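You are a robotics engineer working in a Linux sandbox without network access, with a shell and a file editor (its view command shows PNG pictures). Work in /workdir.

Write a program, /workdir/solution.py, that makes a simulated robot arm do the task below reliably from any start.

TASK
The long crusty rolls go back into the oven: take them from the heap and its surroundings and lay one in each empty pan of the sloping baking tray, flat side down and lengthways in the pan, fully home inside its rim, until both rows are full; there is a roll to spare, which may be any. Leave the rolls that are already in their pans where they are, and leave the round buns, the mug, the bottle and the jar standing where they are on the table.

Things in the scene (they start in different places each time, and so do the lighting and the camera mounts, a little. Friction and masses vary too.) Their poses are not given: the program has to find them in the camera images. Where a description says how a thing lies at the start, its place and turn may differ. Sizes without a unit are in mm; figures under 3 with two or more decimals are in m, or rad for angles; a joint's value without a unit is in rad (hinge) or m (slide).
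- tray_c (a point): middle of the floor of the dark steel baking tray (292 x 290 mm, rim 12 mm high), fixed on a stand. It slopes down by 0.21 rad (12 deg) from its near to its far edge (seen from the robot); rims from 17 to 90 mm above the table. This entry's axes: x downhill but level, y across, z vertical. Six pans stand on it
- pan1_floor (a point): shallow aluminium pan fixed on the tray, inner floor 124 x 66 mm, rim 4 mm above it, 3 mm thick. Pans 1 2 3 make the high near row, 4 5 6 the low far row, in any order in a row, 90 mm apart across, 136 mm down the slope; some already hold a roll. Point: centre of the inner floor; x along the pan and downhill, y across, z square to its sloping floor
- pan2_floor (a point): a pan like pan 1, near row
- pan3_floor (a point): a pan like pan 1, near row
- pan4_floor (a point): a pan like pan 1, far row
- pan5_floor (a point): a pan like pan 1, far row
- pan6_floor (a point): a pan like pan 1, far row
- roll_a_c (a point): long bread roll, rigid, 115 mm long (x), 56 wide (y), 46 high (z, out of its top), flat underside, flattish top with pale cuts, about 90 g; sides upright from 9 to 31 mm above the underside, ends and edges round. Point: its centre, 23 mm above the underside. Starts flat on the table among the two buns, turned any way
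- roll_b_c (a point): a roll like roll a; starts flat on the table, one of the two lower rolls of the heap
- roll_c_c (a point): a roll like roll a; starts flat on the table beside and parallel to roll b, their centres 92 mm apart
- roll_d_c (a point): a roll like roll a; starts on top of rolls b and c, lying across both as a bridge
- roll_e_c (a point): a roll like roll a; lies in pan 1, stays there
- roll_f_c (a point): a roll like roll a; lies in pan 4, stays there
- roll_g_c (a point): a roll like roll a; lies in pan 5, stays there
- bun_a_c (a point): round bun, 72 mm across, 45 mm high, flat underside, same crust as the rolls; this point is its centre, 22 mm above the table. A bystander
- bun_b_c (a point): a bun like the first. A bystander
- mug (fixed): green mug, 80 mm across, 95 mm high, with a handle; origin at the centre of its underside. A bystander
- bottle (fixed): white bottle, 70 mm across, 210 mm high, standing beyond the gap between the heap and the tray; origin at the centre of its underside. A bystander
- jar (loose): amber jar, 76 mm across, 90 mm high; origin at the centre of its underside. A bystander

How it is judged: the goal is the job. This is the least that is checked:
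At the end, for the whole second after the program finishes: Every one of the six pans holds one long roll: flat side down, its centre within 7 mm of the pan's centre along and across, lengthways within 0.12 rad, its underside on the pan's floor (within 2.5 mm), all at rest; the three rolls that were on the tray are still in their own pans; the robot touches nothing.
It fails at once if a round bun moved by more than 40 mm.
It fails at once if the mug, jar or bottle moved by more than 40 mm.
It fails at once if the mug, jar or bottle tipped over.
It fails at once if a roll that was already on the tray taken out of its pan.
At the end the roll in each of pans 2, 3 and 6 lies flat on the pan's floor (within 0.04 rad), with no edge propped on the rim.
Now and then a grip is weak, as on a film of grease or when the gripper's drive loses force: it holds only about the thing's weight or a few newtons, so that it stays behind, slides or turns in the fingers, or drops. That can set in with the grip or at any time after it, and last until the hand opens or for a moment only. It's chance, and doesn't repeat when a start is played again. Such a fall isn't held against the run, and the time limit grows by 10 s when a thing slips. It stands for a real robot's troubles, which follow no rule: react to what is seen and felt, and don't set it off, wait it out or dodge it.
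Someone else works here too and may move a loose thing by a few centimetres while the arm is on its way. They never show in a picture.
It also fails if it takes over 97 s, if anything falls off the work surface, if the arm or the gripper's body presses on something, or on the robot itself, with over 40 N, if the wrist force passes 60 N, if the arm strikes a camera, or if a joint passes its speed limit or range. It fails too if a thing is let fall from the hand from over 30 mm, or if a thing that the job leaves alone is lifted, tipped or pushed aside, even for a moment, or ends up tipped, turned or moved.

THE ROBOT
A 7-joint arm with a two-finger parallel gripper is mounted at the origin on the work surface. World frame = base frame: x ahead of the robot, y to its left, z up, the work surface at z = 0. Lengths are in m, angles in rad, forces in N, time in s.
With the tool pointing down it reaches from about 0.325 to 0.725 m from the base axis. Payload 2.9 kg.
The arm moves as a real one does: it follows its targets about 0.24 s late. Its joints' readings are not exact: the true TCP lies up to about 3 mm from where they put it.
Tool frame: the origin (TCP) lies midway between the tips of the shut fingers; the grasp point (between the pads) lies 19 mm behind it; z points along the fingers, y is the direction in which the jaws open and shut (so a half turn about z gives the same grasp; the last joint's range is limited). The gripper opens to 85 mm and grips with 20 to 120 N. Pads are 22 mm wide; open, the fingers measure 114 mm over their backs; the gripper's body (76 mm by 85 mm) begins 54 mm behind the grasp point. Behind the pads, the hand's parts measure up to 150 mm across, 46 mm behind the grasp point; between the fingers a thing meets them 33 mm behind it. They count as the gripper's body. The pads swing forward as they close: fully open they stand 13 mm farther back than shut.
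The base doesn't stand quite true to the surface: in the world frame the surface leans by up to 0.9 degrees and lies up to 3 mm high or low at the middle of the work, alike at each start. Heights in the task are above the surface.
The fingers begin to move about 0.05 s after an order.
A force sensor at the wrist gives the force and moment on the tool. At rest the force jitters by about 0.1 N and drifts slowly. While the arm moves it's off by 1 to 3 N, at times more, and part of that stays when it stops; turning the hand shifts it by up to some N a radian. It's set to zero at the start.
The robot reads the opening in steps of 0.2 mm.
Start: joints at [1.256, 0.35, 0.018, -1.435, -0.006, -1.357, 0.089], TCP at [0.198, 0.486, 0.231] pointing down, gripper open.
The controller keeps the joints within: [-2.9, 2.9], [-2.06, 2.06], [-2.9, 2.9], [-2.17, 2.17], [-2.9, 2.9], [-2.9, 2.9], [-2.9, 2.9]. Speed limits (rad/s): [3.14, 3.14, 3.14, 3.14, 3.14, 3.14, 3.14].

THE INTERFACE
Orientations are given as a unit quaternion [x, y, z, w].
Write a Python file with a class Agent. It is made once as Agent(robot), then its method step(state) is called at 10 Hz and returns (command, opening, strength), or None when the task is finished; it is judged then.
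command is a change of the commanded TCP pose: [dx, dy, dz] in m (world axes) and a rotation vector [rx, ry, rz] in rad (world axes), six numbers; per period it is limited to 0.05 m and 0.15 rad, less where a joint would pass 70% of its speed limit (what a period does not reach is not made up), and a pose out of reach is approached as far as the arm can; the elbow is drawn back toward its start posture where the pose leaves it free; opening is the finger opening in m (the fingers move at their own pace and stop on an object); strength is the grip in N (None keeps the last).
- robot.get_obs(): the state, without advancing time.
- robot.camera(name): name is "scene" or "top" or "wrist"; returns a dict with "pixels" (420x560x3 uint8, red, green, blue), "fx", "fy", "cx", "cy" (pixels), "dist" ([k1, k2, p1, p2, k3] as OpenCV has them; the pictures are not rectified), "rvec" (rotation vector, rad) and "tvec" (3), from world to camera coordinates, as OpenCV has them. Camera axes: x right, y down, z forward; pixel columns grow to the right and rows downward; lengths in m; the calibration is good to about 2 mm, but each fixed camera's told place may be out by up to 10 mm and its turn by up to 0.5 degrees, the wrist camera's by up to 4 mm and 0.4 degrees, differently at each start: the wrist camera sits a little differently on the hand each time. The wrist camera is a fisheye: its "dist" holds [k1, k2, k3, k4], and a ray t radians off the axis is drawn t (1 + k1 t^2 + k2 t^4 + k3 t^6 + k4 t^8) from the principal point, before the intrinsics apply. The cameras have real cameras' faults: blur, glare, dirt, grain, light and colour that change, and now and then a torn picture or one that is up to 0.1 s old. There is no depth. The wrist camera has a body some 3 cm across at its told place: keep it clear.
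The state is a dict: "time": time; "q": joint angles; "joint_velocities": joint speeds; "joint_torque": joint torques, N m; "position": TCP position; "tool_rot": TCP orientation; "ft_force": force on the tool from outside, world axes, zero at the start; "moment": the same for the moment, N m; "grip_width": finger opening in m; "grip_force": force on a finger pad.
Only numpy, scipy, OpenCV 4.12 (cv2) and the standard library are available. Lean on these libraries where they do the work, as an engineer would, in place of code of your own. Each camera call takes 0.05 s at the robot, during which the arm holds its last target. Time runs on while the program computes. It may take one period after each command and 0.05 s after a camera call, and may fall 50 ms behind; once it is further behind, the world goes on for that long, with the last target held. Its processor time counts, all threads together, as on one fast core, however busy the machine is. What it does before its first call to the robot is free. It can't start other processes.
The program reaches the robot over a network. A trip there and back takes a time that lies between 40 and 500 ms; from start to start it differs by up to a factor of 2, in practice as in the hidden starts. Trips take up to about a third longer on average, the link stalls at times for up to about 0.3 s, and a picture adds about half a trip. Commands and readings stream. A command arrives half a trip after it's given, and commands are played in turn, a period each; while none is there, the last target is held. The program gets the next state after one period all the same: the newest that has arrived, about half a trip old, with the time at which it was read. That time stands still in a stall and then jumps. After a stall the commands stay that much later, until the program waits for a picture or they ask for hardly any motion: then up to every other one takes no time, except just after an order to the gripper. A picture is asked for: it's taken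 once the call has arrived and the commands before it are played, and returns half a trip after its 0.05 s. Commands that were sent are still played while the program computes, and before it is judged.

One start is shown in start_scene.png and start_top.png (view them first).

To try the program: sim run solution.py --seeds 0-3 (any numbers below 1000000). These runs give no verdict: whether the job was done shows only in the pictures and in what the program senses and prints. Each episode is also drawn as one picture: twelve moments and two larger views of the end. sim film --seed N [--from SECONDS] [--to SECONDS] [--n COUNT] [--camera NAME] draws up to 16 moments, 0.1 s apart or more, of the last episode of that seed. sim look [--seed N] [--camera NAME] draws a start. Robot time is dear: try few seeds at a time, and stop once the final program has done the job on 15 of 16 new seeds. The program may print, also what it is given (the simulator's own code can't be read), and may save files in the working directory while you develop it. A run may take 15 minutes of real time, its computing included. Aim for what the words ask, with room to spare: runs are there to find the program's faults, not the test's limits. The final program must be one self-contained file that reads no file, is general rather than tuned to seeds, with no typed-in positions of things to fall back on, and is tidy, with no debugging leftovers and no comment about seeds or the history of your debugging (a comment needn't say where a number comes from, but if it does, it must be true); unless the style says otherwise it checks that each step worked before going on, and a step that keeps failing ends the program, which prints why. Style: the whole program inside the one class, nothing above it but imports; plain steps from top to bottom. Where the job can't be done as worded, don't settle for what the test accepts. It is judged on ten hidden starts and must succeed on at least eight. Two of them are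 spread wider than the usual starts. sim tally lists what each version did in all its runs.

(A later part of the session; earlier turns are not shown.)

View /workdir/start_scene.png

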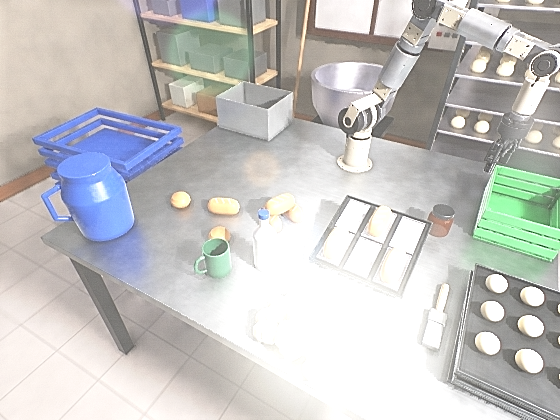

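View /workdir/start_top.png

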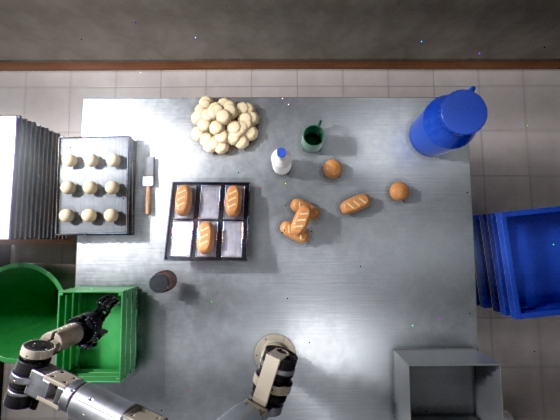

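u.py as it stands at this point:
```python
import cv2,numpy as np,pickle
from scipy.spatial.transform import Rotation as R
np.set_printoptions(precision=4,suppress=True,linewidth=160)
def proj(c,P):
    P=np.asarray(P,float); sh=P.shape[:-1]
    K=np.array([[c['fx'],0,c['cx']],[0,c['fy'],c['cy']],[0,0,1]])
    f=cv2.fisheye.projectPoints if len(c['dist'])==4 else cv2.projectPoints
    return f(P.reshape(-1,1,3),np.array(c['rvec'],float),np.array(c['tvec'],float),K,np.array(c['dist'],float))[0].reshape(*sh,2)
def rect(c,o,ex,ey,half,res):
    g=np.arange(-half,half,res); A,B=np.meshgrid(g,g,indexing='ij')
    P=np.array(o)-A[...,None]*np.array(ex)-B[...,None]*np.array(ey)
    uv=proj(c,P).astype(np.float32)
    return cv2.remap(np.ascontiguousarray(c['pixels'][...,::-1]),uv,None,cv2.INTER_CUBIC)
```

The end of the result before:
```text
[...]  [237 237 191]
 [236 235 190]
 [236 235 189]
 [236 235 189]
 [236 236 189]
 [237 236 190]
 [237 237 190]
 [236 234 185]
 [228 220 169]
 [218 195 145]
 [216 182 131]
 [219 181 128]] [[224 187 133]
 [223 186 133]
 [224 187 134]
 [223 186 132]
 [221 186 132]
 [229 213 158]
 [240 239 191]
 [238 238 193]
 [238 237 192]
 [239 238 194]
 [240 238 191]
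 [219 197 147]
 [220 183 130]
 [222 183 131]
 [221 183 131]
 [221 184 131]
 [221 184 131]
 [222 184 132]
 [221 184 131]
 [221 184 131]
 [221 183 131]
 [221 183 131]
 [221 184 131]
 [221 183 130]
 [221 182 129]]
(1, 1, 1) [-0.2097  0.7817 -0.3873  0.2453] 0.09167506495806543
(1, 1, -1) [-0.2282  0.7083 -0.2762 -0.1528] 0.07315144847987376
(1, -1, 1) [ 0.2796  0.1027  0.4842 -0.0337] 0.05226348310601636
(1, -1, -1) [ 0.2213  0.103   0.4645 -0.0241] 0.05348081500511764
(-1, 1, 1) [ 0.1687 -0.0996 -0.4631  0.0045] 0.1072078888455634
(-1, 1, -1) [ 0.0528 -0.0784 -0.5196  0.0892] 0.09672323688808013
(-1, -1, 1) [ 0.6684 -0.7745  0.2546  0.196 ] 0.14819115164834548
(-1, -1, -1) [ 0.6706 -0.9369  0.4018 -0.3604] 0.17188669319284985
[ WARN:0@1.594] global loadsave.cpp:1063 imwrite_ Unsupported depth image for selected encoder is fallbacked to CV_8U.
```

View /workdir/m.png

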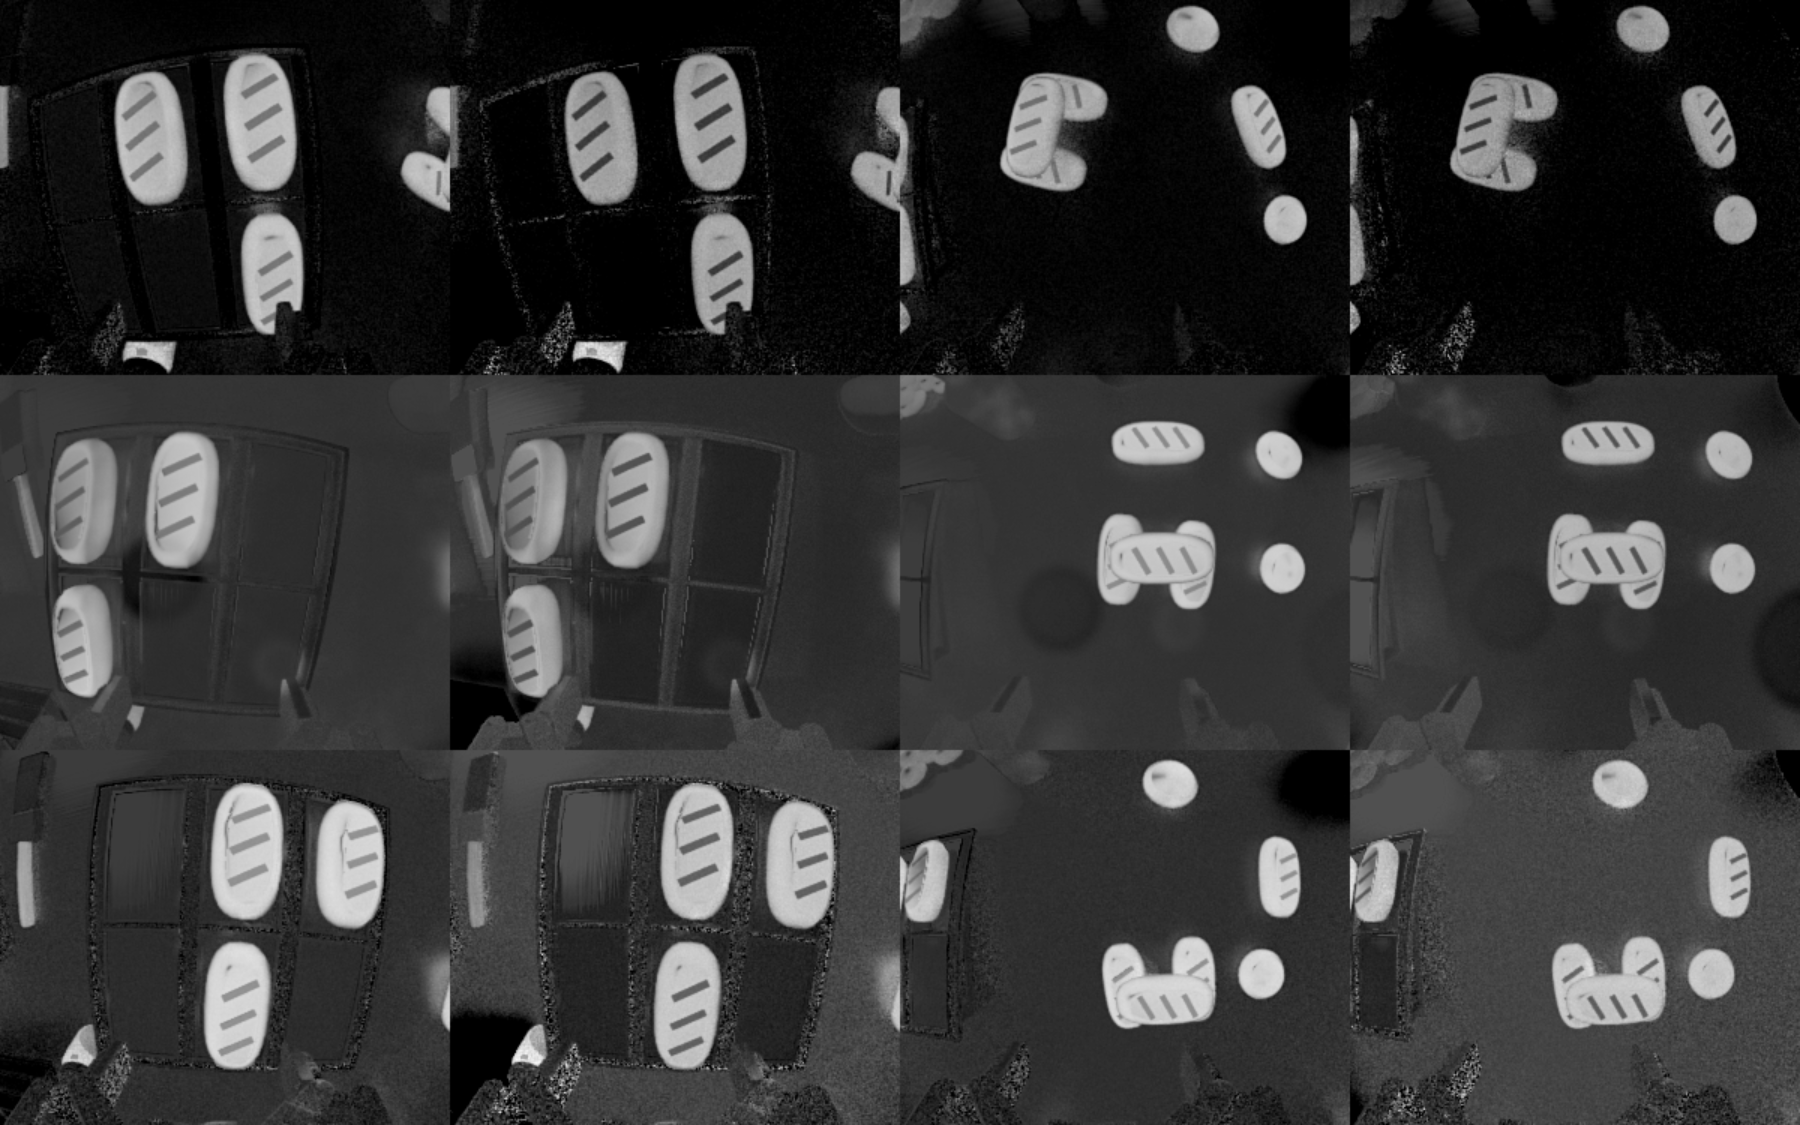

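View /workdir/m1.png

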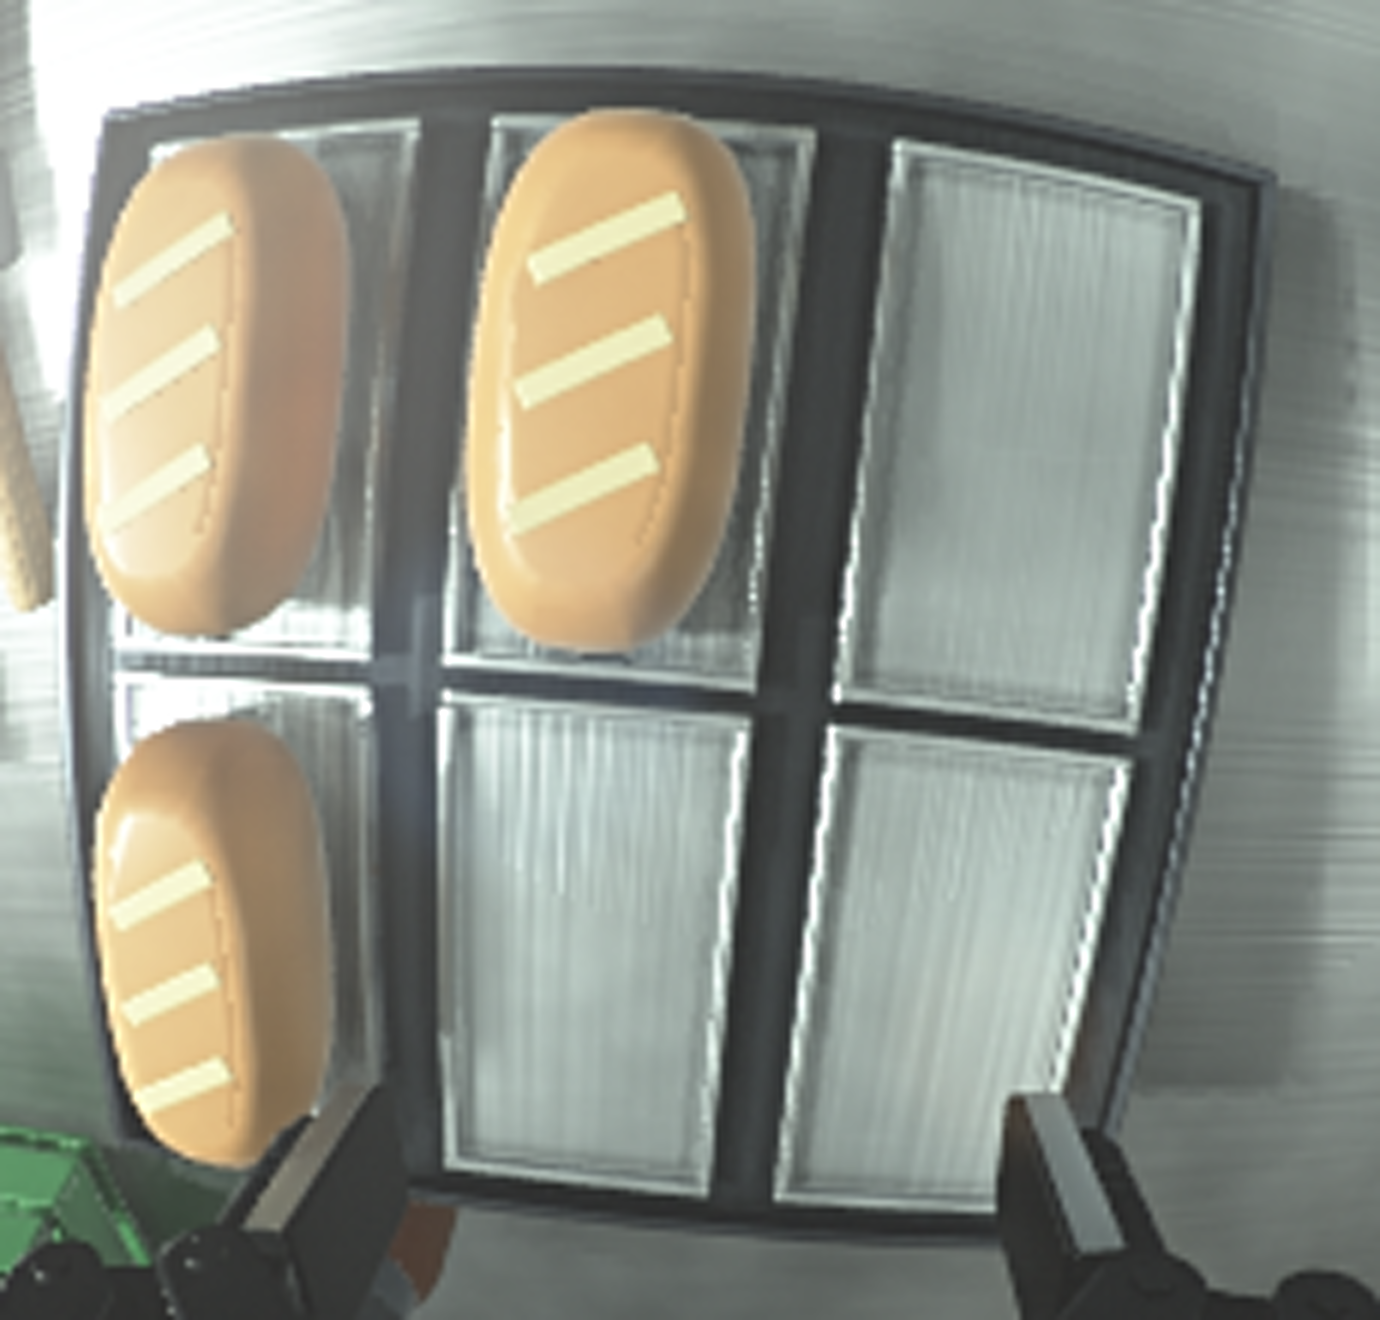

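```bash
cd /workdir; cat > vis.py <<'E'
import cv2
import numpy as np
from scipy.optimize import least_squares
from scipy.spatial.transform import Rotation


class Agent:
    # Roll frame: origin at the middle of the underside, x along, z up.
    ROLL_HEIGHT = 0.046
    ROLL_RINGS = [(0.0, 0.0505, 0.021), (0.004, 0.0555, 0.026), (0.009, 0.0575, 0.028), (0.031, 0.0575, 0.028),
                  (0.040, 0.053, 0.024), (0.046, 0.043, 0.016)]
    ROLL_SQUARENESS = 2.7
    CUT_PITCH, CUT_LENGTH, CUT_WIDTH, CUT_ANGLE, CUT_HEIGHT = 0.024, 0.030, 0.0055, -1.05, 0.0465
    SLOPE = 0.21
    TRAY_HEIGHT = 0.050
    PANS = np.array([(x, y, 0.0) for x in (-0.068, 0.068) for y in (-0.09, 0.0, 0.09)])

    # ---------------------------------------------------------------- geometry

    @staticmethod
    def frame(position, yaw=0.0, pitch=0.0, roll=0.0):
        pose = np.eye(4)
        pose[:3, :3] = Rotation.from_euler("ZYX", [yaw, pitch, roll]).as_matrix()
        pose[:3, 3] = position
        return pose

    @staticmethod
    def angles(pose):
        return Rotation.from_matrix(pose[:3, :3]).as_euler("ZYX")

    @staticmethod
    def apply(pose, points):
        return np.asarray(points) @ pose[:3, :3].T + pose[:3, 3]

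    # ---------------------------------------------------------------- pictures

    def prepare(self, shot):
        """Adds the camera matrix, the camera's pose and the grey and crust-colour images."""
        pic = dict(shot)
        pic["K"] = np.array([[shot["fx"], 0, shot["cx"]], [0, shot["fy"], shot["cy"]], [0, 0, 1.0]])
        pic["lens"] = cv2.fisheye if len(shot["dist"]) == 4 else cv2
        pic["turn"] = Rotation.from_rotvec(shot["rvec"]).as_matrix()
        pic["eye"] = -pic["turn"].T @ shot["tvec"]
        rgb = cv2.GaussianBlur(shot["pixels"].astype(np.float32), (0, 0), 0.6)
        sample = rgb[60:300:4, 120:440:4].reshape(-1, 3) + 1
        sample = sample[(sample.min(1) > 40) & (sample.max(1) < 245)]
        if len(sample):
            rgb /= np.median(sample / sample.mean(1, keepdims=True), axis=0)
        pic["rgb"] = rgb
        pic["grey"] = rgb.mean(2)
        pic["crust"] = 2 * rgb[..., 0] - rgb[..., 1] - rgb[..., 2]
        pic["bread"] = cv2.morphologyEx(
            ((pic["crust"] > 25) & (pic["crust"] > 0.22 * rgb[..., 0])).astype(np.uint8),
            cv2.MORPH_OPEN, np.ones((3, 3), np.uint8))
        return pic

    @staticmethod
    def project(pic, points):
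        flat = np.ascontiguousarray(points, float).reshape(-1, 1, 3)
        pixels = pic["lens"].projectPoints(flat, pic["rvec"], pic["tvec"], pic["K"], pic["dist"])[0]
        return pixels.reshape(*np.shape(points)[:-1], 2)

    @staticmethod
    def at_height(pic, pixels, height):
        """World points where the pixels' rays meet a level plane."""
        flat = pic["lens"].undistortPoints(np.array(pixels, float).reshape(-1, 1, 2), pic["K"], pic["dist"])
        rays = np.c_[flat[:, 0], np.ones(len(flat))] @ pic["turn"]
        return pic["eye"] + rays * (height - pic["eye"][2]) / np.minimum(rays[:, 2:], -1e-3)

    @staticmethod
    def sample(image, pixels):
        return cv2.remap(image, np.float32(pixels), None, cv2.INTER_LINEAR, borderMode=cv2.BORDER_REPLICATE)

    def find_edges(self, pic, layer, points, outward, reach):
        """Looks along each point's image normal for the steepest fall of the layer."""
        pixels = self.project(pic, points)
        sight = points - pic["eye"]
        along = self.project(pic, points + 1e-4 * outward[1]) - pixels
        normals = along[:, ::-1] * [1, -1] / np.linalg.norm(along, axis=1, keepdims=True)
        normals *= np.sign(np.sum(normals * (self.project(pic, points + 1e-4 * outward[0]) - pixels), 1))[:, None]
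        steps = np.arange(-reach - 1, reach + 1.01, 0.5)
        profile = self.sample(pic[layer], pixels[:, None] + steps[:, None] * normals[:, None])
        fall = profile[:, :-2] - profile[:, 2:]
        rows = np.arange(len(points))
        best = 1 + np.argmax(fall[:, 1:-1] * (1 - 0.3 * (steps[2:-2] / reach) ** 2), axis=1)
        before, peak, after = (fall[rows, best + k] for k in (-1, 0, 1))
        shift = steps[best + 1] + 0.25 * np.clip((after - before) / np.maximum(2 * peak - before - after, 1e-3), -1, 1)
        found = (peak >= np.maximum(before, after)) & (peak > 6)
        found &= np.all((pixels > 2) & (pixels < np.array(pic["grey"].shape[::-1]) - 3), axis=1)
        return pixels + shift[:, None] * normals, normals, found

    def fit(self, pic, layer, outline, guess, spread, reaches):
        """Moves a model from its guessed pose onto the picture's edges.

        spread is how far the guess may be out (x, y, z, yaw, pitch, roll in the model's frame).
        Returns the pose and, for each model point, whether it lies on an edge."""
        change = np.zeros(6)
        for reach in reaches:
            pose = guess @ self.frame(change[:3], *change[3:])
            points, outward, along = outline(pic, pose)
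            edges, normals, found = self.find_edges(
                pic, layer, self.apply(pose, points), (outward @ pose[:3, :3].T, along @ pose[:3, :3].T), reach)

            def misses(x):
                moved = self.apply(guess @ self.frame(x[:3], *x[3:]), points)
                return np.sum((self.project(pic, moved) - edges) * normals, axis=1)

            scale = reach / 4
            def cost(x):
                m = misses(x)[found]
                return np.r_[np.sign(m) * scale * np.sqrt(np.log1p((m / scale) ** 2)), x / spread]
            change = least_squares(cost, change, x_scale=spread, method="lm", max_nfev=40, ftol=1e-3).x
        self.dbg = (points, edges, normals, found, misses(change))
        return guess @ self.frame(change[:3], *change[3:]), found & (np.abs(misses(change)) < 1.0)

    @staticmethod
    def rectangle(length, width, counts, turn=0.0):
        """Points on a rectangle's sides, with the outward and lengthwise direction at each."""
        rows = []
        for sign in (-1, 1):
            rows += [[(t * length, sign * width / 2, 0), (0, sign, 0), (1, 0, 0)]
                     for t in (np.arange(counts[0]) + 1) / (counts[0] + 1) - 0.5]
            rows += [[(sign * length / 2, t * width, 0), (sign, 0, 0), (0, 1, 0)]
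                     for t in (np.arange(counts[1]) + 1) / (counts[1] + 1) - 0.5]
        return (np.array(rows) @ Rotation.from_euler("z", turn).as_matrix().T).transpose(1, 0, 2)

    def roll_surface(self):
        turn = np.linspace(0, 2 * np.pi, 72, endpoint=False)
        ring = np.c_[np.cos(turn), np.sin(turn)]
        ring /= np.linalg.norm(ring, self.ROLL_SQUARENESS, axis=1, keepdims=True)
        return np.vstack([np.c_[ring * (a, b), np.full(len(ring), z)] for z, a, b in self.ROLL_RINGS])

    def cut_outline(self):
        points, outward, along = self.rectangle(self.CUT_LENGTH, self.CUT_WIDTH, (6, 1), self.CUT_ANGLE)
        return (np.vstack([points + (k * self.CUT_PITCH, 0, self.CUT_HEIGHT) for k in (-1, 0, 1)]),
                -np.tile(outward, (3, 1)), np.tile(along, (3, 1)))

    def silhouette(self, pic, pose):
        surface = self.roll_surface()
        eye = self.apply(np.linalg.inv(pose), pic["eye"])
        middle = np.array([0, 0, self.ROLL_HEIGHT / 2])
        view = (surface - eye) @ Rotation.align_vectors([middle - eye], [[0, 0, 1]])[0].as_matrix()
        hull = surface[cv2.convexHull(np.float32(view[:, :2] / view[:, 2:]), returnPoints=False)[:, 0]]
        hull = np.vstack([hull, hull[:1]])
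        length = np.r_[0, np.cumsum(np.linalg.norm(np.diff(hull, axis=0), axis=1))]
        even = np.linspace(0, length[-1], 60, endpoint=False)
        points = np.column_stack([np.interp(even, length, column) for column in hull.T])
        return points, points - middle, np.roll(points, 1, 0) - np.roll(points, -1, 0)

    def roll_outline(self, pic, pose):
        return [np.vstack(pair) for pair in zip(self.cut_outline(), self.silhouette(pic, pose))]

    def pan_outline(self, pic, pose):
        points, outward, along = self.rectangle(0.130, 0.072, (14, 8))
        return (np.vstack([points + pan + (0, 0, 0.004) for pan in self.PANS]),
                np.tile(outward, (6, 1)), np.tile(along, (6, 1)))

    def guess_rolls(self, pic):
        """Rough poses of the rolls whose three cuts show in the picture."""
        filled = cv2.morphologyEx(pic["crust"], cv2.MORPH_CLOSE, cv2.getStructuringElement(cv2.MORPH_ELLIPSE, (13, 13)))
        pale = (filled > 25) & (pic["crust"] < 0.68 * filled) & (pic["crust"] > 0.08*filled)
        pale &= pic["grey"] > cv2.blur(pic["grey"], (13, 13))
        self.pale=pale
        count, labels, stats, _ = cv2.connectedComponentsWithStats(pale.astype(np.uint8), connectivity=4)
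        centres, lengths, headings = [], [], []
        for k in np.flatnonzero((stats[:, 4] >= 12) & (stats[:, 4] < 900)):
            left, top, width, height = stats[k, :4]
            pixels = np.argwhere(labels[top:top + height, left:left + width] == k)[:, ::-1] + (left, top)
            spots = self.at_height(pic, pixels, self.CUT_HEIGHT)[:, :2]
            sizes, axes = np.linalg.eigh(np.cov(spots.T))
            if 0.015 < np.sqrt(12 * sizes[1]) < 0.09 and sizes[1] > 5 * sizes[0]:
                centres.append(spots.mean(0))
                lengths.append(np.sqrt(12 * sizes[1]))
                headings.append(np.arctan2(axes[1, 1], axes[0, 1]))
        guesses = []
        for i, j in zip(*np.triu_indices(len(centres), 1)):
            half = (centres[j] - centres[i]) / 2
            pitch, yaw = np.linalg.norm(half), np.arctan2(half[1], half[0])
            gaps = np.linalg.norm(np.array(centres) - centres[i] - half, axis=1)
            k = np.argmin(gaps)
            slant = np.abs(np.sin(np.array(headings)[[i, j, k]] - yaw - self.CUT_ANGLE)).max()
            if gaps[k] < 0.25 * pitch and slant < 0.35 and 0.7 < lengths[k] / pitch < 1.7 and 0.018 < pitch < 0.06:
                top = pic["eye"] + (np.r_[centres[k], self.CUT_HEIGHT] - pic["eye"]) * self.CUT_PITCH / pitch
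                guesses.append(self.frame(top - (0, 0, self.CUT_HEIGHT), yaw))
        return guesses
E
cat > t1.py <<'E'
from u import *
from vis import Agent
import time
A=Agent()
def draw(pic,items,S=3):
    I=cv2.resize(pic['pixels'][...,::-1],None,fx=S,fy=S,interpolation=cv2.INTER_CUBIC)
    for P,ok in items:
        for p,o in zip(A.project(pic,P),ok): cv2.circle(I,tuple(np.int32(np.round((p+.5)*S-.5))),1,(0,255,0) if o else (0,0,255),-1)
    return I
obs=[];ims=[]
for k,o in enumerate([(.48,.22,.13),(.48,.28,-.1),(.51,.16,-.05)]):
  l,p=pickle.load(open(f'data/sv{k}.pkl','rb'))
  for j,c in enumerate([c for c in p if c['name']=='wrist']):
    t=time.time();pic=A.prepare(c); G=A.guess_rolls(pic); it=[]
    print(k,j,len(G),time.time()-t)
    for g in G:
        T,ok=A.fit(pic,'crust',A.roll_outline,g,np.array([.01,.01,.02,.1,.15,.1]),(5,3,2,2))
        print('  ',g[:3,3],T[:3,3],A.angles(T),ok[:42].mean().round(2),ok[42:].mean().round(2))
        it.append((A.apply(T,A.dbg[0]),ok)); obs.append((k,j,T,ok.mean()))
    print(time.time()-t)
    if j in(1,3): ims.append(draw(pic,it)[100:900,400:1300])
cv2.imwrite('m.png',np.vstack([np.hstack(ims[0:2]),np.hstack(ims[2:4])]))
pickle.dump(obs,open('data/obs.pkl','wb'))
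from scipy.optimize import least_squares
def fk(q,x):
  T=np.eye(3);p=np.zeros(3)
  for a,v,d in zip('zyzyzyz',q*np.array([1,1,1,-1,1,-1,1]),x.reshape(7,3)):
    p=p+T@d; T=T@R.from_euler(a,v).as_matrix()
  return p,T
r=least_squares(lambda x:np.concatenate([fk(s['q'],x)[0]-s['position'] for s,_,_ in l[::2]]+[x*1e-3]),np.zeros(21));print(r.x.reshape(7,3),np.abs(r.fun).max())
for s,_,_ in l[::15]: print(s['q'],R.from_matrix(fk(s['q'],r.x)[1].T@R.from_quat(s['tool_rot']).as_matrix()).as_rotvec())
E
python3 t1.py
```

View /workdir/m.png

```text
0 0 3 0.08902454376220703
   [0.5469 0.1809 0.0191] [0.536  0.1807 0.0295] [-3.032  -0.2007  0.0295] 0.86 0.87
   [ 0.5351 -0.0559  0.0461] [ 0.5376 -0.0692  0.0341] [2.9157 0.022  0.0137] 0.9 0.73
   [0.4155 0.171  0.077 ] [0.402  0.1659 0.0608] [-3.0299 -0.1633  0.0281] 0.95 0.92
0.1832420825958252
0 1 3 0.03271627426147461
   [0.5446 0.1837 0.036 ] [0.5347 0.1827 0.0335] [-3.0383 -0.2105 -0.0064] 0.69 0.88
   [0.5321 0.2731 0.0366] [0.523  0.2732 0.0344] [-3.0364 -0.1917 -0.0143] 0.76 0.85
   [ 0.5356 -0.0597  0.0425] [ 0.5355 -0.0661  0.0401] [2.8999 0.0006 0.0356] 0.86 0.65
0.14914321899414062
0 2 2 0.0290830135345459
   [ 0.5378 -0.06    0.043 ] [ 0.5448 -0.0597  0.0414] [ 2.8858  0.1355 -0.038 ] 0.9 0.52
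   [ 0.551  -0.3373 -0.0034] [ 0.5535 -0.3412 -0.0094] [-2.7273  0.0211  0.0253] 0.93 0.88
0.10927605628967285
0 3 1 0.023396015167236328
   [ 0.5555 -0.3372 -0.0041] [ 0.5575 -0.3396 -0.0081] [ 0.4127 -0.0099 -0.0186] 0.9 0.9
0.05761003494262695
1 0 3 0.030347108840942383
   [0.552  0.3394 0.022 ] [0.5424 0.3385 0.0296] [ 3.0259 -0.1789 -0.0073] 0.9 0.83
   [0.5441 0.2458 0.0217] [0.5334 0.2457 0.0304] [ 3.0358 -0.2077  0.0115] 0.9 1.0
   [0.4219 0.3438 0.074 ] [0.4083 0.3526 0.0593] [ 3.0373 -0.1884 -0.0157] 0.98 0.97
0.14559006690979004
1 1 1 0.03118753433227539
   [0.4391 0.3289 0.0896] [0.4267 0.339  0.0783] [ 2.9405 -0.121  -0.085 ] 0.76 0.48
0.08268547058105469
1 2 2 0.02613377571105957
   [ 0.617  -0.2005 -0.0008] [ 0.6202 -0.2008 -0.0081] [-1.5112  0.0103  0.0164] 0.93 0.87
   [ 0.4728 -0.1999  0.0416] [ 0.4726 -0.2035  0.0357] [-1.5211 -0.0618  0.0041] 0.93 0.52
0.09339714050292969
1 3 2 0.023097991943359375
   [ 0.6183 -0.196  -0.0025] [ 0.6223 -0.1952 -0.0091] [ 1.6391 -0.0076 -0.0163] 0.83 0.83
   [ 0.4734 -0.1954  0.0426] [ 0.4741 -0.1915  0.0356] [ 1.6113 -0.0734 -0.0172] 0.83 0.32
0.10013461112976074
2 0 3 0.025023937225341797
   [0.566  0.1915 0.015 ] [0.5544 0.1934 0.0286] [ 3.1049 -0.1935 -0.001 ] 0.93 0.93
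   [0.5622 0.0958 0.0144] [0.5518 0.1    0.0253] [ 3.104  -0.1771  0.0142] 0.98 0.85
   [0.4326 0.2018 0.0709] [0.4202 0.2008 0.056 ] [ 3.0964 -0.1745  0.0016] 0.83 0.92
0.13230395317077637
2 1 3 0.023405790328979492
   [0.5622 0.1932 0.0291] [0.5521 0.1946 0.0322] [ 3.084  -0.2205 -0.0213] 0.86 0.93
   [0.5584 0.1015 0.029 ] [0.5495 0.1008 0.0293] [ 3.1026 -0.1851  0.0317] 0.93 0.88
   [0.4446 0.2015 0.0818] [0.419  0.2012 0.0581] [ 3.087  -0.1809 -0.0088] 0.76 0.93
0.1405782699584961
2 2 2 0.03187847137451172
   [ 0.5568 -0.371  -0.005 ] [ 0.559  -0.3768 -0.013 ] [-3.0917  0.0174  0.0158] 0.93 0.93
   [ 0.3963 -0.2062  0.0411] [ 0.3917 -0.2097  0.034 ] [1.601  0.0461 0.0301] 0.9 0.78
0.10943341255187988
2 3 2 0.027454137802124023
   [ 0.5539 -0.3717 -0.0053] [ 0.5562 -0.376  -0.0114] [-3.0957  0.0098  0.0159] 0.95 0.92
   [ 0.3928 -0.2071  0.0396] [ 0.3892 -0.2049  0.0357] [ 1.6325 -0.0518  0.0366] 0.9 0.5
0.11720752716064453
[[-0.      0.      0.1139]
 [ 0.      0.0328  0.1139]
 [-0.      0.0328  0.2119]
 [ 0.     -0.0285  0.2119]
 [-0.     -0.0285  0.1927]
 [ 0.     -0.0263  0.1927]
 [-0.     -0.0263  0.3128]] 0.0003127679803709259
[ 1.2518  0.3548  0.0223 -1.4415 -0.0063 -1.3559  0.0906] [ 0.     -0.      3.1416]
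[ 0.9615  0.2774 -0.2462 -1.5421  0.0634 -1.3241  0.4488] [ 0.     -0.      3.1416]
[ 0.6214  0.4644 -0.1636 -1.4296  0.14   -1.3991  0.4361] [ 0.     -0.      3.1416]
[ 0.3582  0.3034 -0.184  -1.6175  0.0764 -1.3289  0.15  ] [ 0.     -0.      3.1416]
[-0.0454  0.212  -0.2298 -1.6424  0.0527 -1.279  -0.2799] [-0.     -0.      3.1416]
[ 0.0256  0.3382 -0.2585 -1.6599  0.0816 -1.143   0.8455] [0.     0.     3.1416]
```

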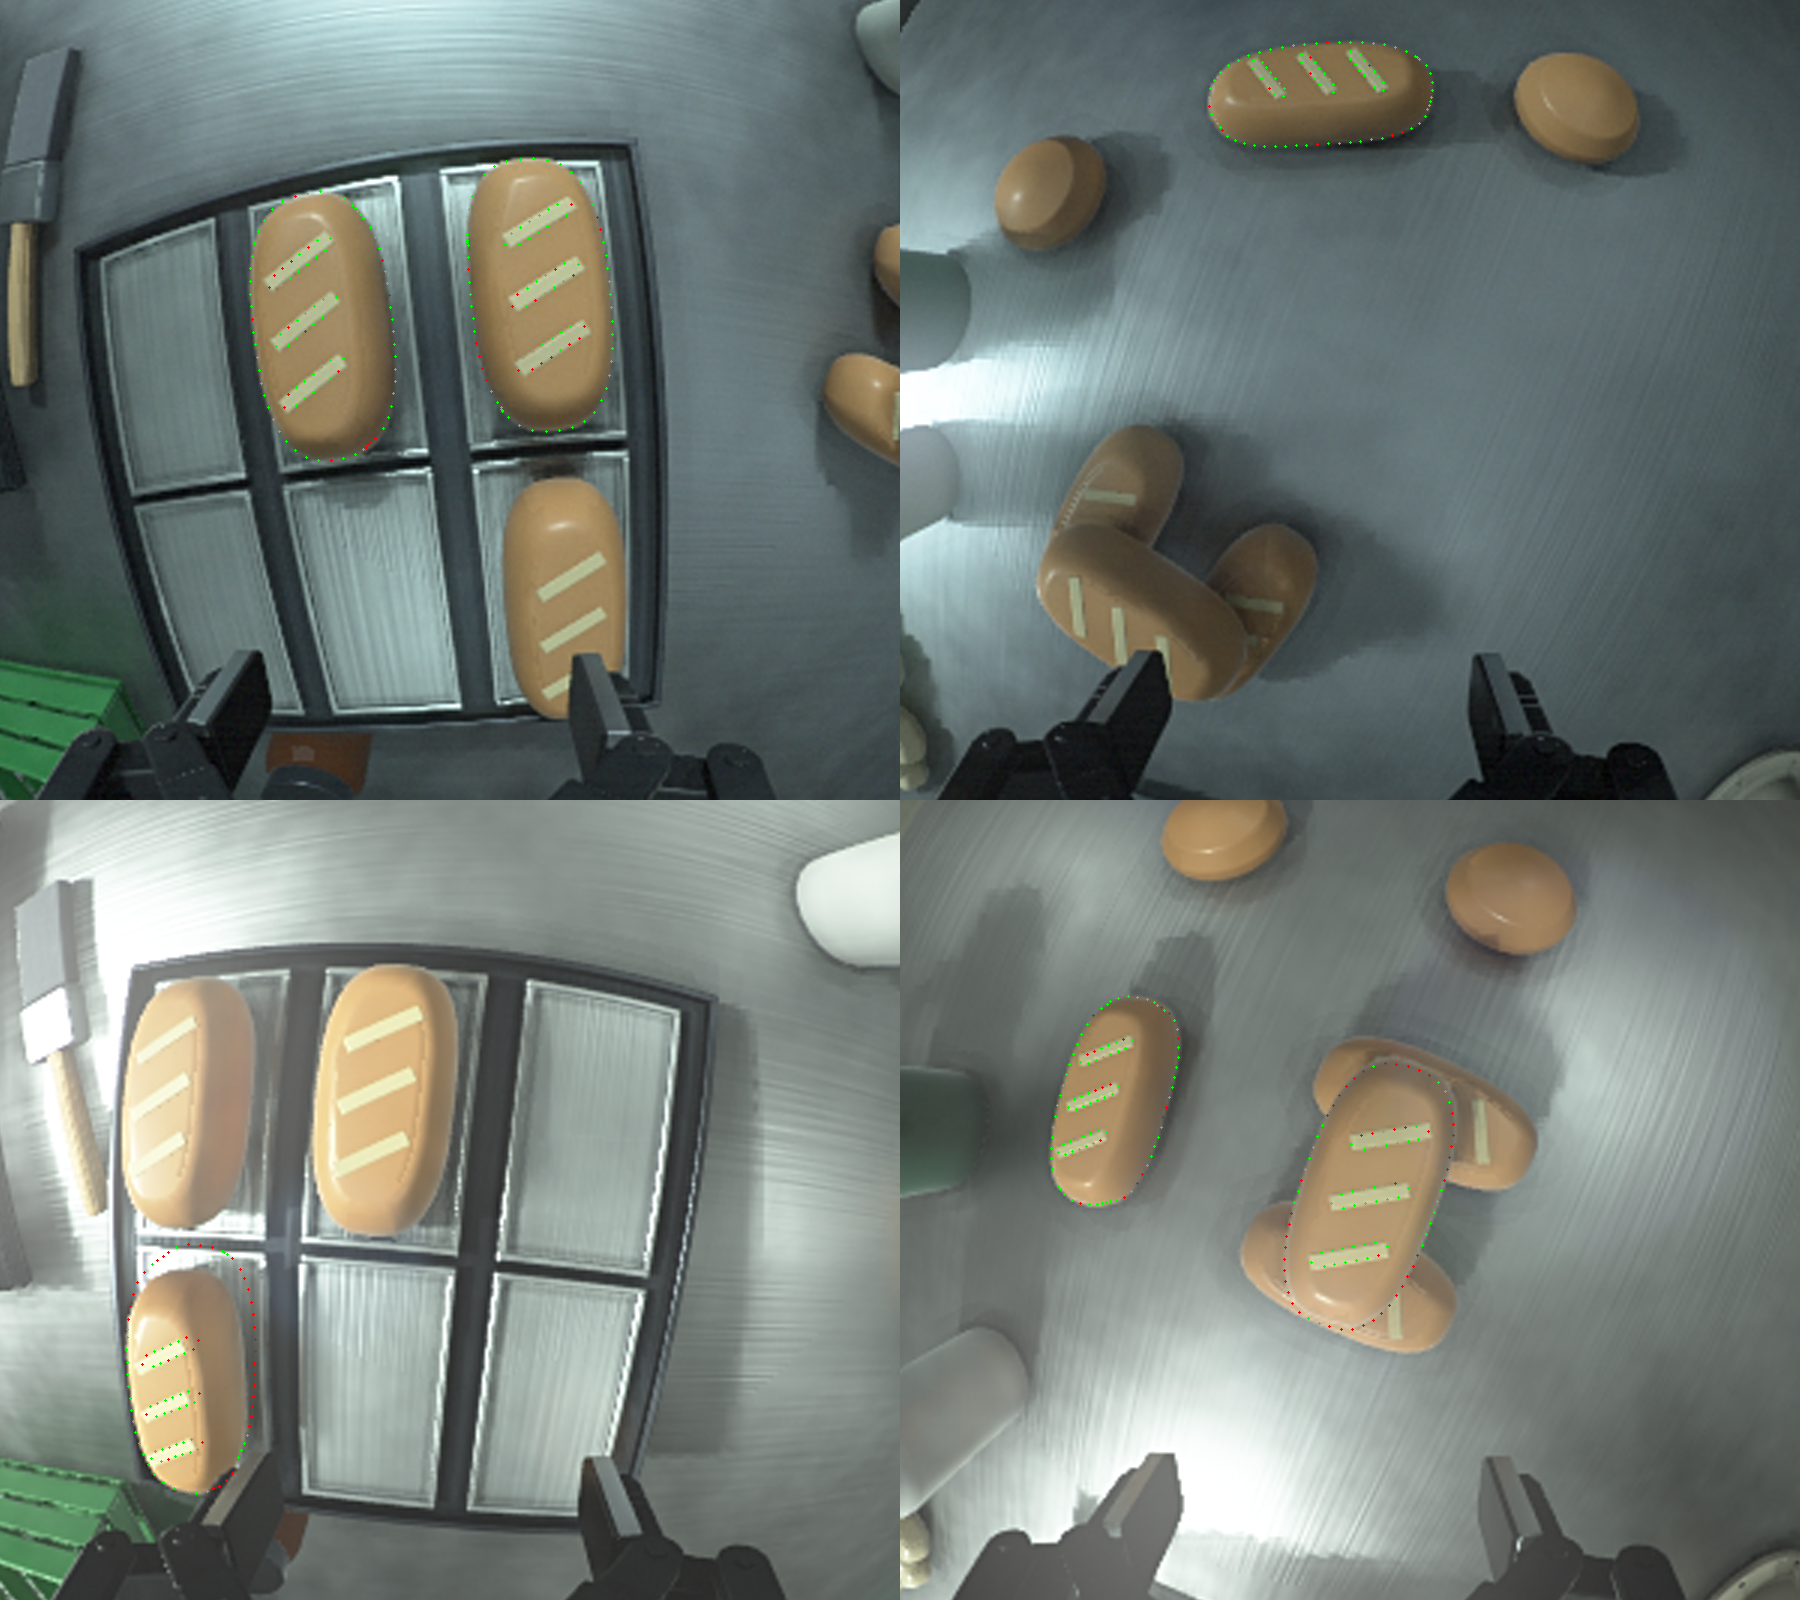

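```bash
cd /workdir; cat > t2.py <<'E'
from u import *
from vis import Agent
from scipy.optimize import least_squares
A=Agent()
obs=pickle.load(open('data/obs.pkl','rb'))
pics={}
for k in range(3):
  l,p=pickle.load(open(f'data/sv{k}.pkl','rb'))
  for j,c in enumerate([c for c in p if c['name']=='wrist']): pics[k,j]=A.prepare(c)
O=[[pics[k,j],T] for k,j,T,q in obs if q>.78 and not(T[2,3]>.02 and T[1,3]<0)]
def setp(s):
    A.ROLL_RINGS=[(0,s[0],s[1]),(.004,s[2],s[3]),(.009,.0575,.028),(.031,.0575,.028),(.040,s[4],s[5]),(.046,s[6],s[7])]
    A.ROLL_SQUARENESS=s[8]*100; A.CUT_PITCH,A.CUT_LENGTH,A.CUT_WIDTH=s[9:12]; A.CUT_ANGLE=s[12]*50; A.CUT_HEIGHT=s[13]
s=np.array([.0505,.021,.0555,.026,.053,.024,.043,.016,.027,.024,.030,.0055,-1.05/50,.0465]);s0=s.copy()
for it in range(4):
    setp(s);E=[]
    for o in O:
        o[1],ok=A.fit(o[0],'crust',A.roll_outline,o[1],np.array([.01,.01,.02,.1,.15,.1]),(3,2)); E.append(A.dbg)
    def res(i,x):
        pic,T=O[i]; T=T@A.frame(x[:3],*x[3:]); P=A.roll_outline(pic,T)[0]; uv=A.project(pic,A.apply(T,P))
        _,e,n,f,_=E[i]
        m=np.sum((uv[:42]-e[:42])*n[:42],1)
        S=A.project(pic,A.apply(T,A.roll_surface()))
        m2=(S@n[42:].T).max(0)-np.sum(e[42:]*n[42:],1)
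        return np.r_[m,m2]*f
    def f(x):
        setp(x[:14]); return np.concatenate([res(i,x[14+6*i:20+6*i]) for i in range(len(O))]+[(x[:14]-s0)/.005])
    n=len(O);sp=np.zeros((102*n+14,14+6*n));sp[:,:14]=1
    for i in range(n): sp[102*i:102*i+102,14+6*i:20+6*i]=1
    r=least_squares(f,np.r_[s,np.zeros(6*n)],jac_sparsity=sp,loss='cauchy',f_scale=.4,x_scale='jac',max_nfev=25)
    s=r.x[:14];print(s,np.median(abs(r.fun)))
    for i in range(n): O[i][1]=O[i][1]@A.frame(r.x[14+6*i:17+6*i],*r.x[17+6*i:20+6*i])
setp(s)
for k,o in enumerate([(.467,.262,.11),(.467,.262,-.105),(.485,.195,-.045)]):
  for j in (0,1):
    pic=pics[k,j]
    T,ok=A.fit(pic,'grey',A.pan_outline,A.frame((o[0],o[1],.046),o[2],.21),np.array([.02,.02,.01,.1,.03,.03]),(10,5,3,2,2))
    print(k,j,T[:3,3],A.angles(T),ok.mean(),np.median(A.dbg[4][ok]))
    for p,U in O:
        if p is pic:
            D=np.linalg.inv(T)@U; d=D[:3,3]-A.PANS; print('     ',d[np.argmin(np.linalg.norm(d,axis=1))]*1000,A.angles(D))
for p,U in O:
    if U[1,3]<0: print(U[:3,3],A.angles(U))
E
python3 t2.py
```

```text
[ 0.0505  0.021   0.0559  0.0256  0.0526  0.0237  0.043   0.016   0.0269  0.0245  0.0307  0.0065 -0.0214  0.0476] 0.10437818403717358
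[ 0.0505  0.021   0.0559  0.0256  0.0525  0.0237  0.043   0.016   0.0271  0.0245  0.0307  0.0065 -0.0214  0.0478] 0.09902856374182534
[ 0.0505  0.021   0.0555  0.0256  0.0524  0.0238  0.043   0.016   0.0271  0.0245  0.0307  0.0065 -0.0214  0.048 ] 0.10149584863290725
[ 0.0505  0.021   0.0555  0.0256  0.0525  0.0238  0.043   0.016   0.0272  0.0245  0.0307  0.0065 -0.0214  0.0482] 0.0961625345974071
0 0 [0.4583 0.2649 0.0519] [0.1079 0.203  0.0064] 0.9393939393939394 -0.03497363818208049
      [ 3.5185 -2.2383 -9.5335] [-3.1414  0.0002  0.0333]
      [ 0.3043 -2.3873 -6.4776] [-3.1382  0.0245  0.0251]
0 1 [0.459  0.2647 0.0523] [0.108  0.2058 0.0072] 0.8939393939393939 -0.04616068545321028
      [ 1.1603  0.0758 -5.9828] [-3.141  -0.0012 -0.0032]
      [-1.7714  2.1625 -5.6911] [-3.136  -0.0008 -0.0167]
1 0 [0.4654 0.253  0.0512] [-0.1034  0.2025  0.0019] 0.8598484848484849 -0.08226816734224807
      [ 2.2156  3.7147 -8.8892] [ 3.1388  0.0081 -0.0272]
      [ 2.8488 -0.0999 -7.0174] [ 3.1398 -0.0066  0.0057]
      [ 0.1176  4.2398 -7.5885] [-3.1382 -0.0001 -0.0363]
1 1 [0.4657 0.2532 0.0518] [-0.1018  0.2057  0.0012] 0.7462121212121212 -0.05262039766028796
2 0 [0.4867 0.1986 0.0498] [-0.0562  0.2003  0.0003] 0.8825757575757576 -0.09995531954260034
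      [ 2.851  -1.3568 -8.375 ] [-3.1284  0.0029 -0.0108]
      [ 5.6026 -4.8389 -9.6547] [-3.1301  0.0203  0.0212]
      [ 1.0415 -1.3561 -8.425 ] [-3.134   0.0073 -0.0129]
2 1 [0.4868 0.1985 0.0493] [-0.0562  0.2038 -0.0009] 0.8484848484848485 -0.08273704482552698
      [-0.4671 -0.5286 -4.4138] [ 3.1401 -0.0141 -0.0115]
      [ 2.4151 -4.1669 -6.2286] [-3.1372  0.0078  0.0295]
      [-1.0258 -1.0675 -6.1652] [ 3.1414  0.0018 -0.0082]
[ 0.554  -0.3418 -0.0099] [-2.725   0.0204  0.0408]
[ 0.5579 -0.34   -0.0086] [ 0.4148 -0.0144 -0.0348]
[ 0.6211 -0.2011 -0.0103] [-1.5108  0.0056  0.027 ]
[ 0.623  -0.1954 -0.0092] [ 1.6335 -0.0011 -0.0376]
[ 0.5593 -0.3772 -0.0134] [-3.0951  0.0199  0.0279]
[ 0.5566 -0.3768 -0.0124] [-3.0984  0.0153  0.0274]
```

```bash
cd /workdir; cat > t2.py <<'E'
from u import *
from vis import Agent
from scipy.optimize import least_squares
A=Agent()
obs=pickle.load(open('data/obs.pkl','rb'))
pics={};tr={}
for k,o in enumerate([(.46,.265,.11),(.467,.255,-.105),(.485,.195,-.05)]):
  l,p=pickle.load(open(f'data/sv{k}.pkl','rb'))
  for j,c in enumerate([c for c in p if c['name']=='wrist']):
    pics[k,j]=pic=A.prepare(c)
    if j<2: tr[k,j]=A.fit(pic,'grey',A.pan_outline,A.frame((o[0],o[1],.05),o[2],.21),np.array([.02,.02,.01,.1,.03,.03]),(10,5,3,2,2))[0]
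O=[[pics[k,j],T,tr.get((k,j))] for k,j,T,q in obs if q>.74 and not(T[2,3]>.02 and T[1,3]<0)]
def setp(s):
    A.ROLL_RINGS=[(0,s[0],s[1]),(.004,s[2],s[3]),(.009,s[14],s[15]),(.031,s[14],s[15]),(.040,s[4],s[5]),(.046,s[6],s[7])]
    A.ROLL_SQUARENESS=s[8]*100; A.CUT_PITCH,A.CUT_LENGTH,A.CUT_WIDTH=s[9:12]; A.CUT_ANGLE=s[12]*50; A.CUT_HEIGHT=s[13]
s=np.array([.0505,.021,.0555,.026,.053,.024,.043,.016,.027,.024,.030,.0065,-1.07/50,.0465,.057,.0275]);s0=s.copy();N=16
for it in range(4):
    setp(s);E=[]
    for o in O:
        o[1],ok=A.fit(o[0],'crust',A.roll_outline,o[1],np.array([.01,.01,.02,.1,.15,.1]),(3,2)); E.append(A.dbg)
    def res(i,x):
        pic,T,Y=O[i]; T=T@A.frame(x[:3],*x[3:]); P=A.roll_outline(pic,T)[0]; uv=A.project(pic,A.apply(T,P))
        _,e,n,f,_=E[i]
        m=np.sum((uv[:42]-e[:42])*n[:42],1)
        S=A.project(pic,A.apply(T,A.roll_surface()))
        m2=(S@n[42:].T).max(0)-np.sum(e[42:]*n[42:],1)
        D=np.linalg.inv(Y)@T if Y is not None else T
        m=np.r_[m,m2]*f
        return np.r_[np.sign(m)*.4*np.sqrt(np.log1p((m/.4)**2)),D[2,3]/(.0005 if Y is not None else .01),D[:2,2]/(.005 if Y is not None else .02)]
    def f(x):
        setp(x[:N]); return np.concatenate([res(i,x[N+6*i:N+6+6*i]) for i in range(len(O))]+[(x[:N]-s0)/.005])
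    n=len(O);sp=np.zeros((105*n+N,N+6*n));sp[:,:N]=1
    for i in range(n): sp[105*i:105*i+105,N+6*i:N+6+6*i]=1
    r=least_squares(f,np.r_[s,np.zeros(6*n)],jac_sparsity=sp,x_scale='jac',max_nfev=25)
    s=r.x[:N];print(s*1000,np.median(abs(r.fun)))
    for i in range(n): O[i][1]=O[i][1]@A.frame(r.x[N+6*i:N+3+6*i],*r.x[N+3+6*i:N+6+6*i])
setp(s)
for p,U,T in O:
    U,ok=A.fit(p,'crust',A.roll_outline,U,np.array([.01,.01,.02,.1,.15,.1]),(3,2,2))
    if T is not None:
            D=np.linalg.inv(T)@U; d=D[:3,3]-A.PANS; print('     ',d[np.argmin(np.linalg.norm(d,axis=1))]*1000,A.angles(D),ok.mean())
    else: print(U[:3,3],A.angles(U))
E
python3 t2.py
```

```text
[ 50.5     21.      54.5239  24.2743  50.5023  23.2881  43.      16.      27.6471  23.9139  30.2199   6.4136 -21.4129  47.0165  56.2557  26.7988] 0.12219005993902926
[ 50.5     21.      54.2413  24.382   50.4179  23.0278  43.      16.      27.6906  23.9148  30.2331   6.3819 -21.4088  46.8699  56.3098  26.8345] 0.11403913748752403
[ 50.5     21.      54.6784  24.2143  50.4065  23.003   43.      16.      27.6547  23.9175  30.2515   6.3816 -21.4038  46.7835  56.2648  26.8641] 0.11194136297853037
[ 50.5     21.      54.3824  24.2829  50.4255  23.2181  43.      16.      27.8144  23.9183  30.2105   6.3839 -21.4024  46.9607  56.3019  26.7831] 0.11384327988226704
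      [ 1.0189 -0.4655 -1.478 ] [-3.1385 -0.0053  0.0205] 0.9313725490196079
      [ 1.1565 -0.7179  1.0749] [3.1399 0.0201 0.0111] 0.9509803921568627
      [0.1992 1.0657 0.6043] [ 3.1404 -0.0093 -0.0126] 0.9117647058823529
      [-2.5077  0.3371  0.3342] [-3.1361 -0.0032 -0.0071] 0.9117647058823529
[ 0.5526 -0.3371 -0.0016] [-2.7225  0.0231  0.0265]
[ 0.5561 -0.3363 -0.0021] [ 0.4203 -0.0197 -0.0145]
      [ 0.2075  0.3909 -1.5888] [ 3.132   0.0115 -0.0005] 0.9117647058823529
      [-0.2352 -0.5524  2.0777] [ 3.1382 -0.0168  0.0049] 0.9117647058823529
      [ 1.0655  1.0123 -0.3338] [-3.1367  0.0045 -0.0118] 0.9215686274509803
[ 0.6182 -0.2001 -0.0012] [-1.51    0.0054  0.021 ]
[ 0.6191 -0.1958 -0.0028] [ 1.6334 -0.0006 -0.0178]
      [-0.4959 -0.0267 -0.1647] [-3.1241 -0.0066 -0.0255] 0.9509803921568627
      [ 2.4954 -1.4267 -2.4875] [-3.1303  0.0101  0.0075] 0.9215686274509803
      [ 1.3969 -0.198  -0.7378] [-3.1378  0.0066 -0.0221] 0.9215686274509803
      [-1.7496 -0.0223  1.7509] [ 3.1385 -0.0184 -0.0123] 0.9411764705882353
      [ 1.2638 -1.0642 -1.0867] [-3.1387  0.0043  0.0086] 0.9117647058823529
      [ 1.7634 -0.4593  0.7867] [-3.1412  0.0096 -0.0112] 0.9313725490196079
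[ 0.5578 -0.3716 -0.0052] [-3.0982  0.0168  0.0059]
[ 0.5546 -0.3722 -0.0054] [-3.1027  0.0125  0.0092]
```

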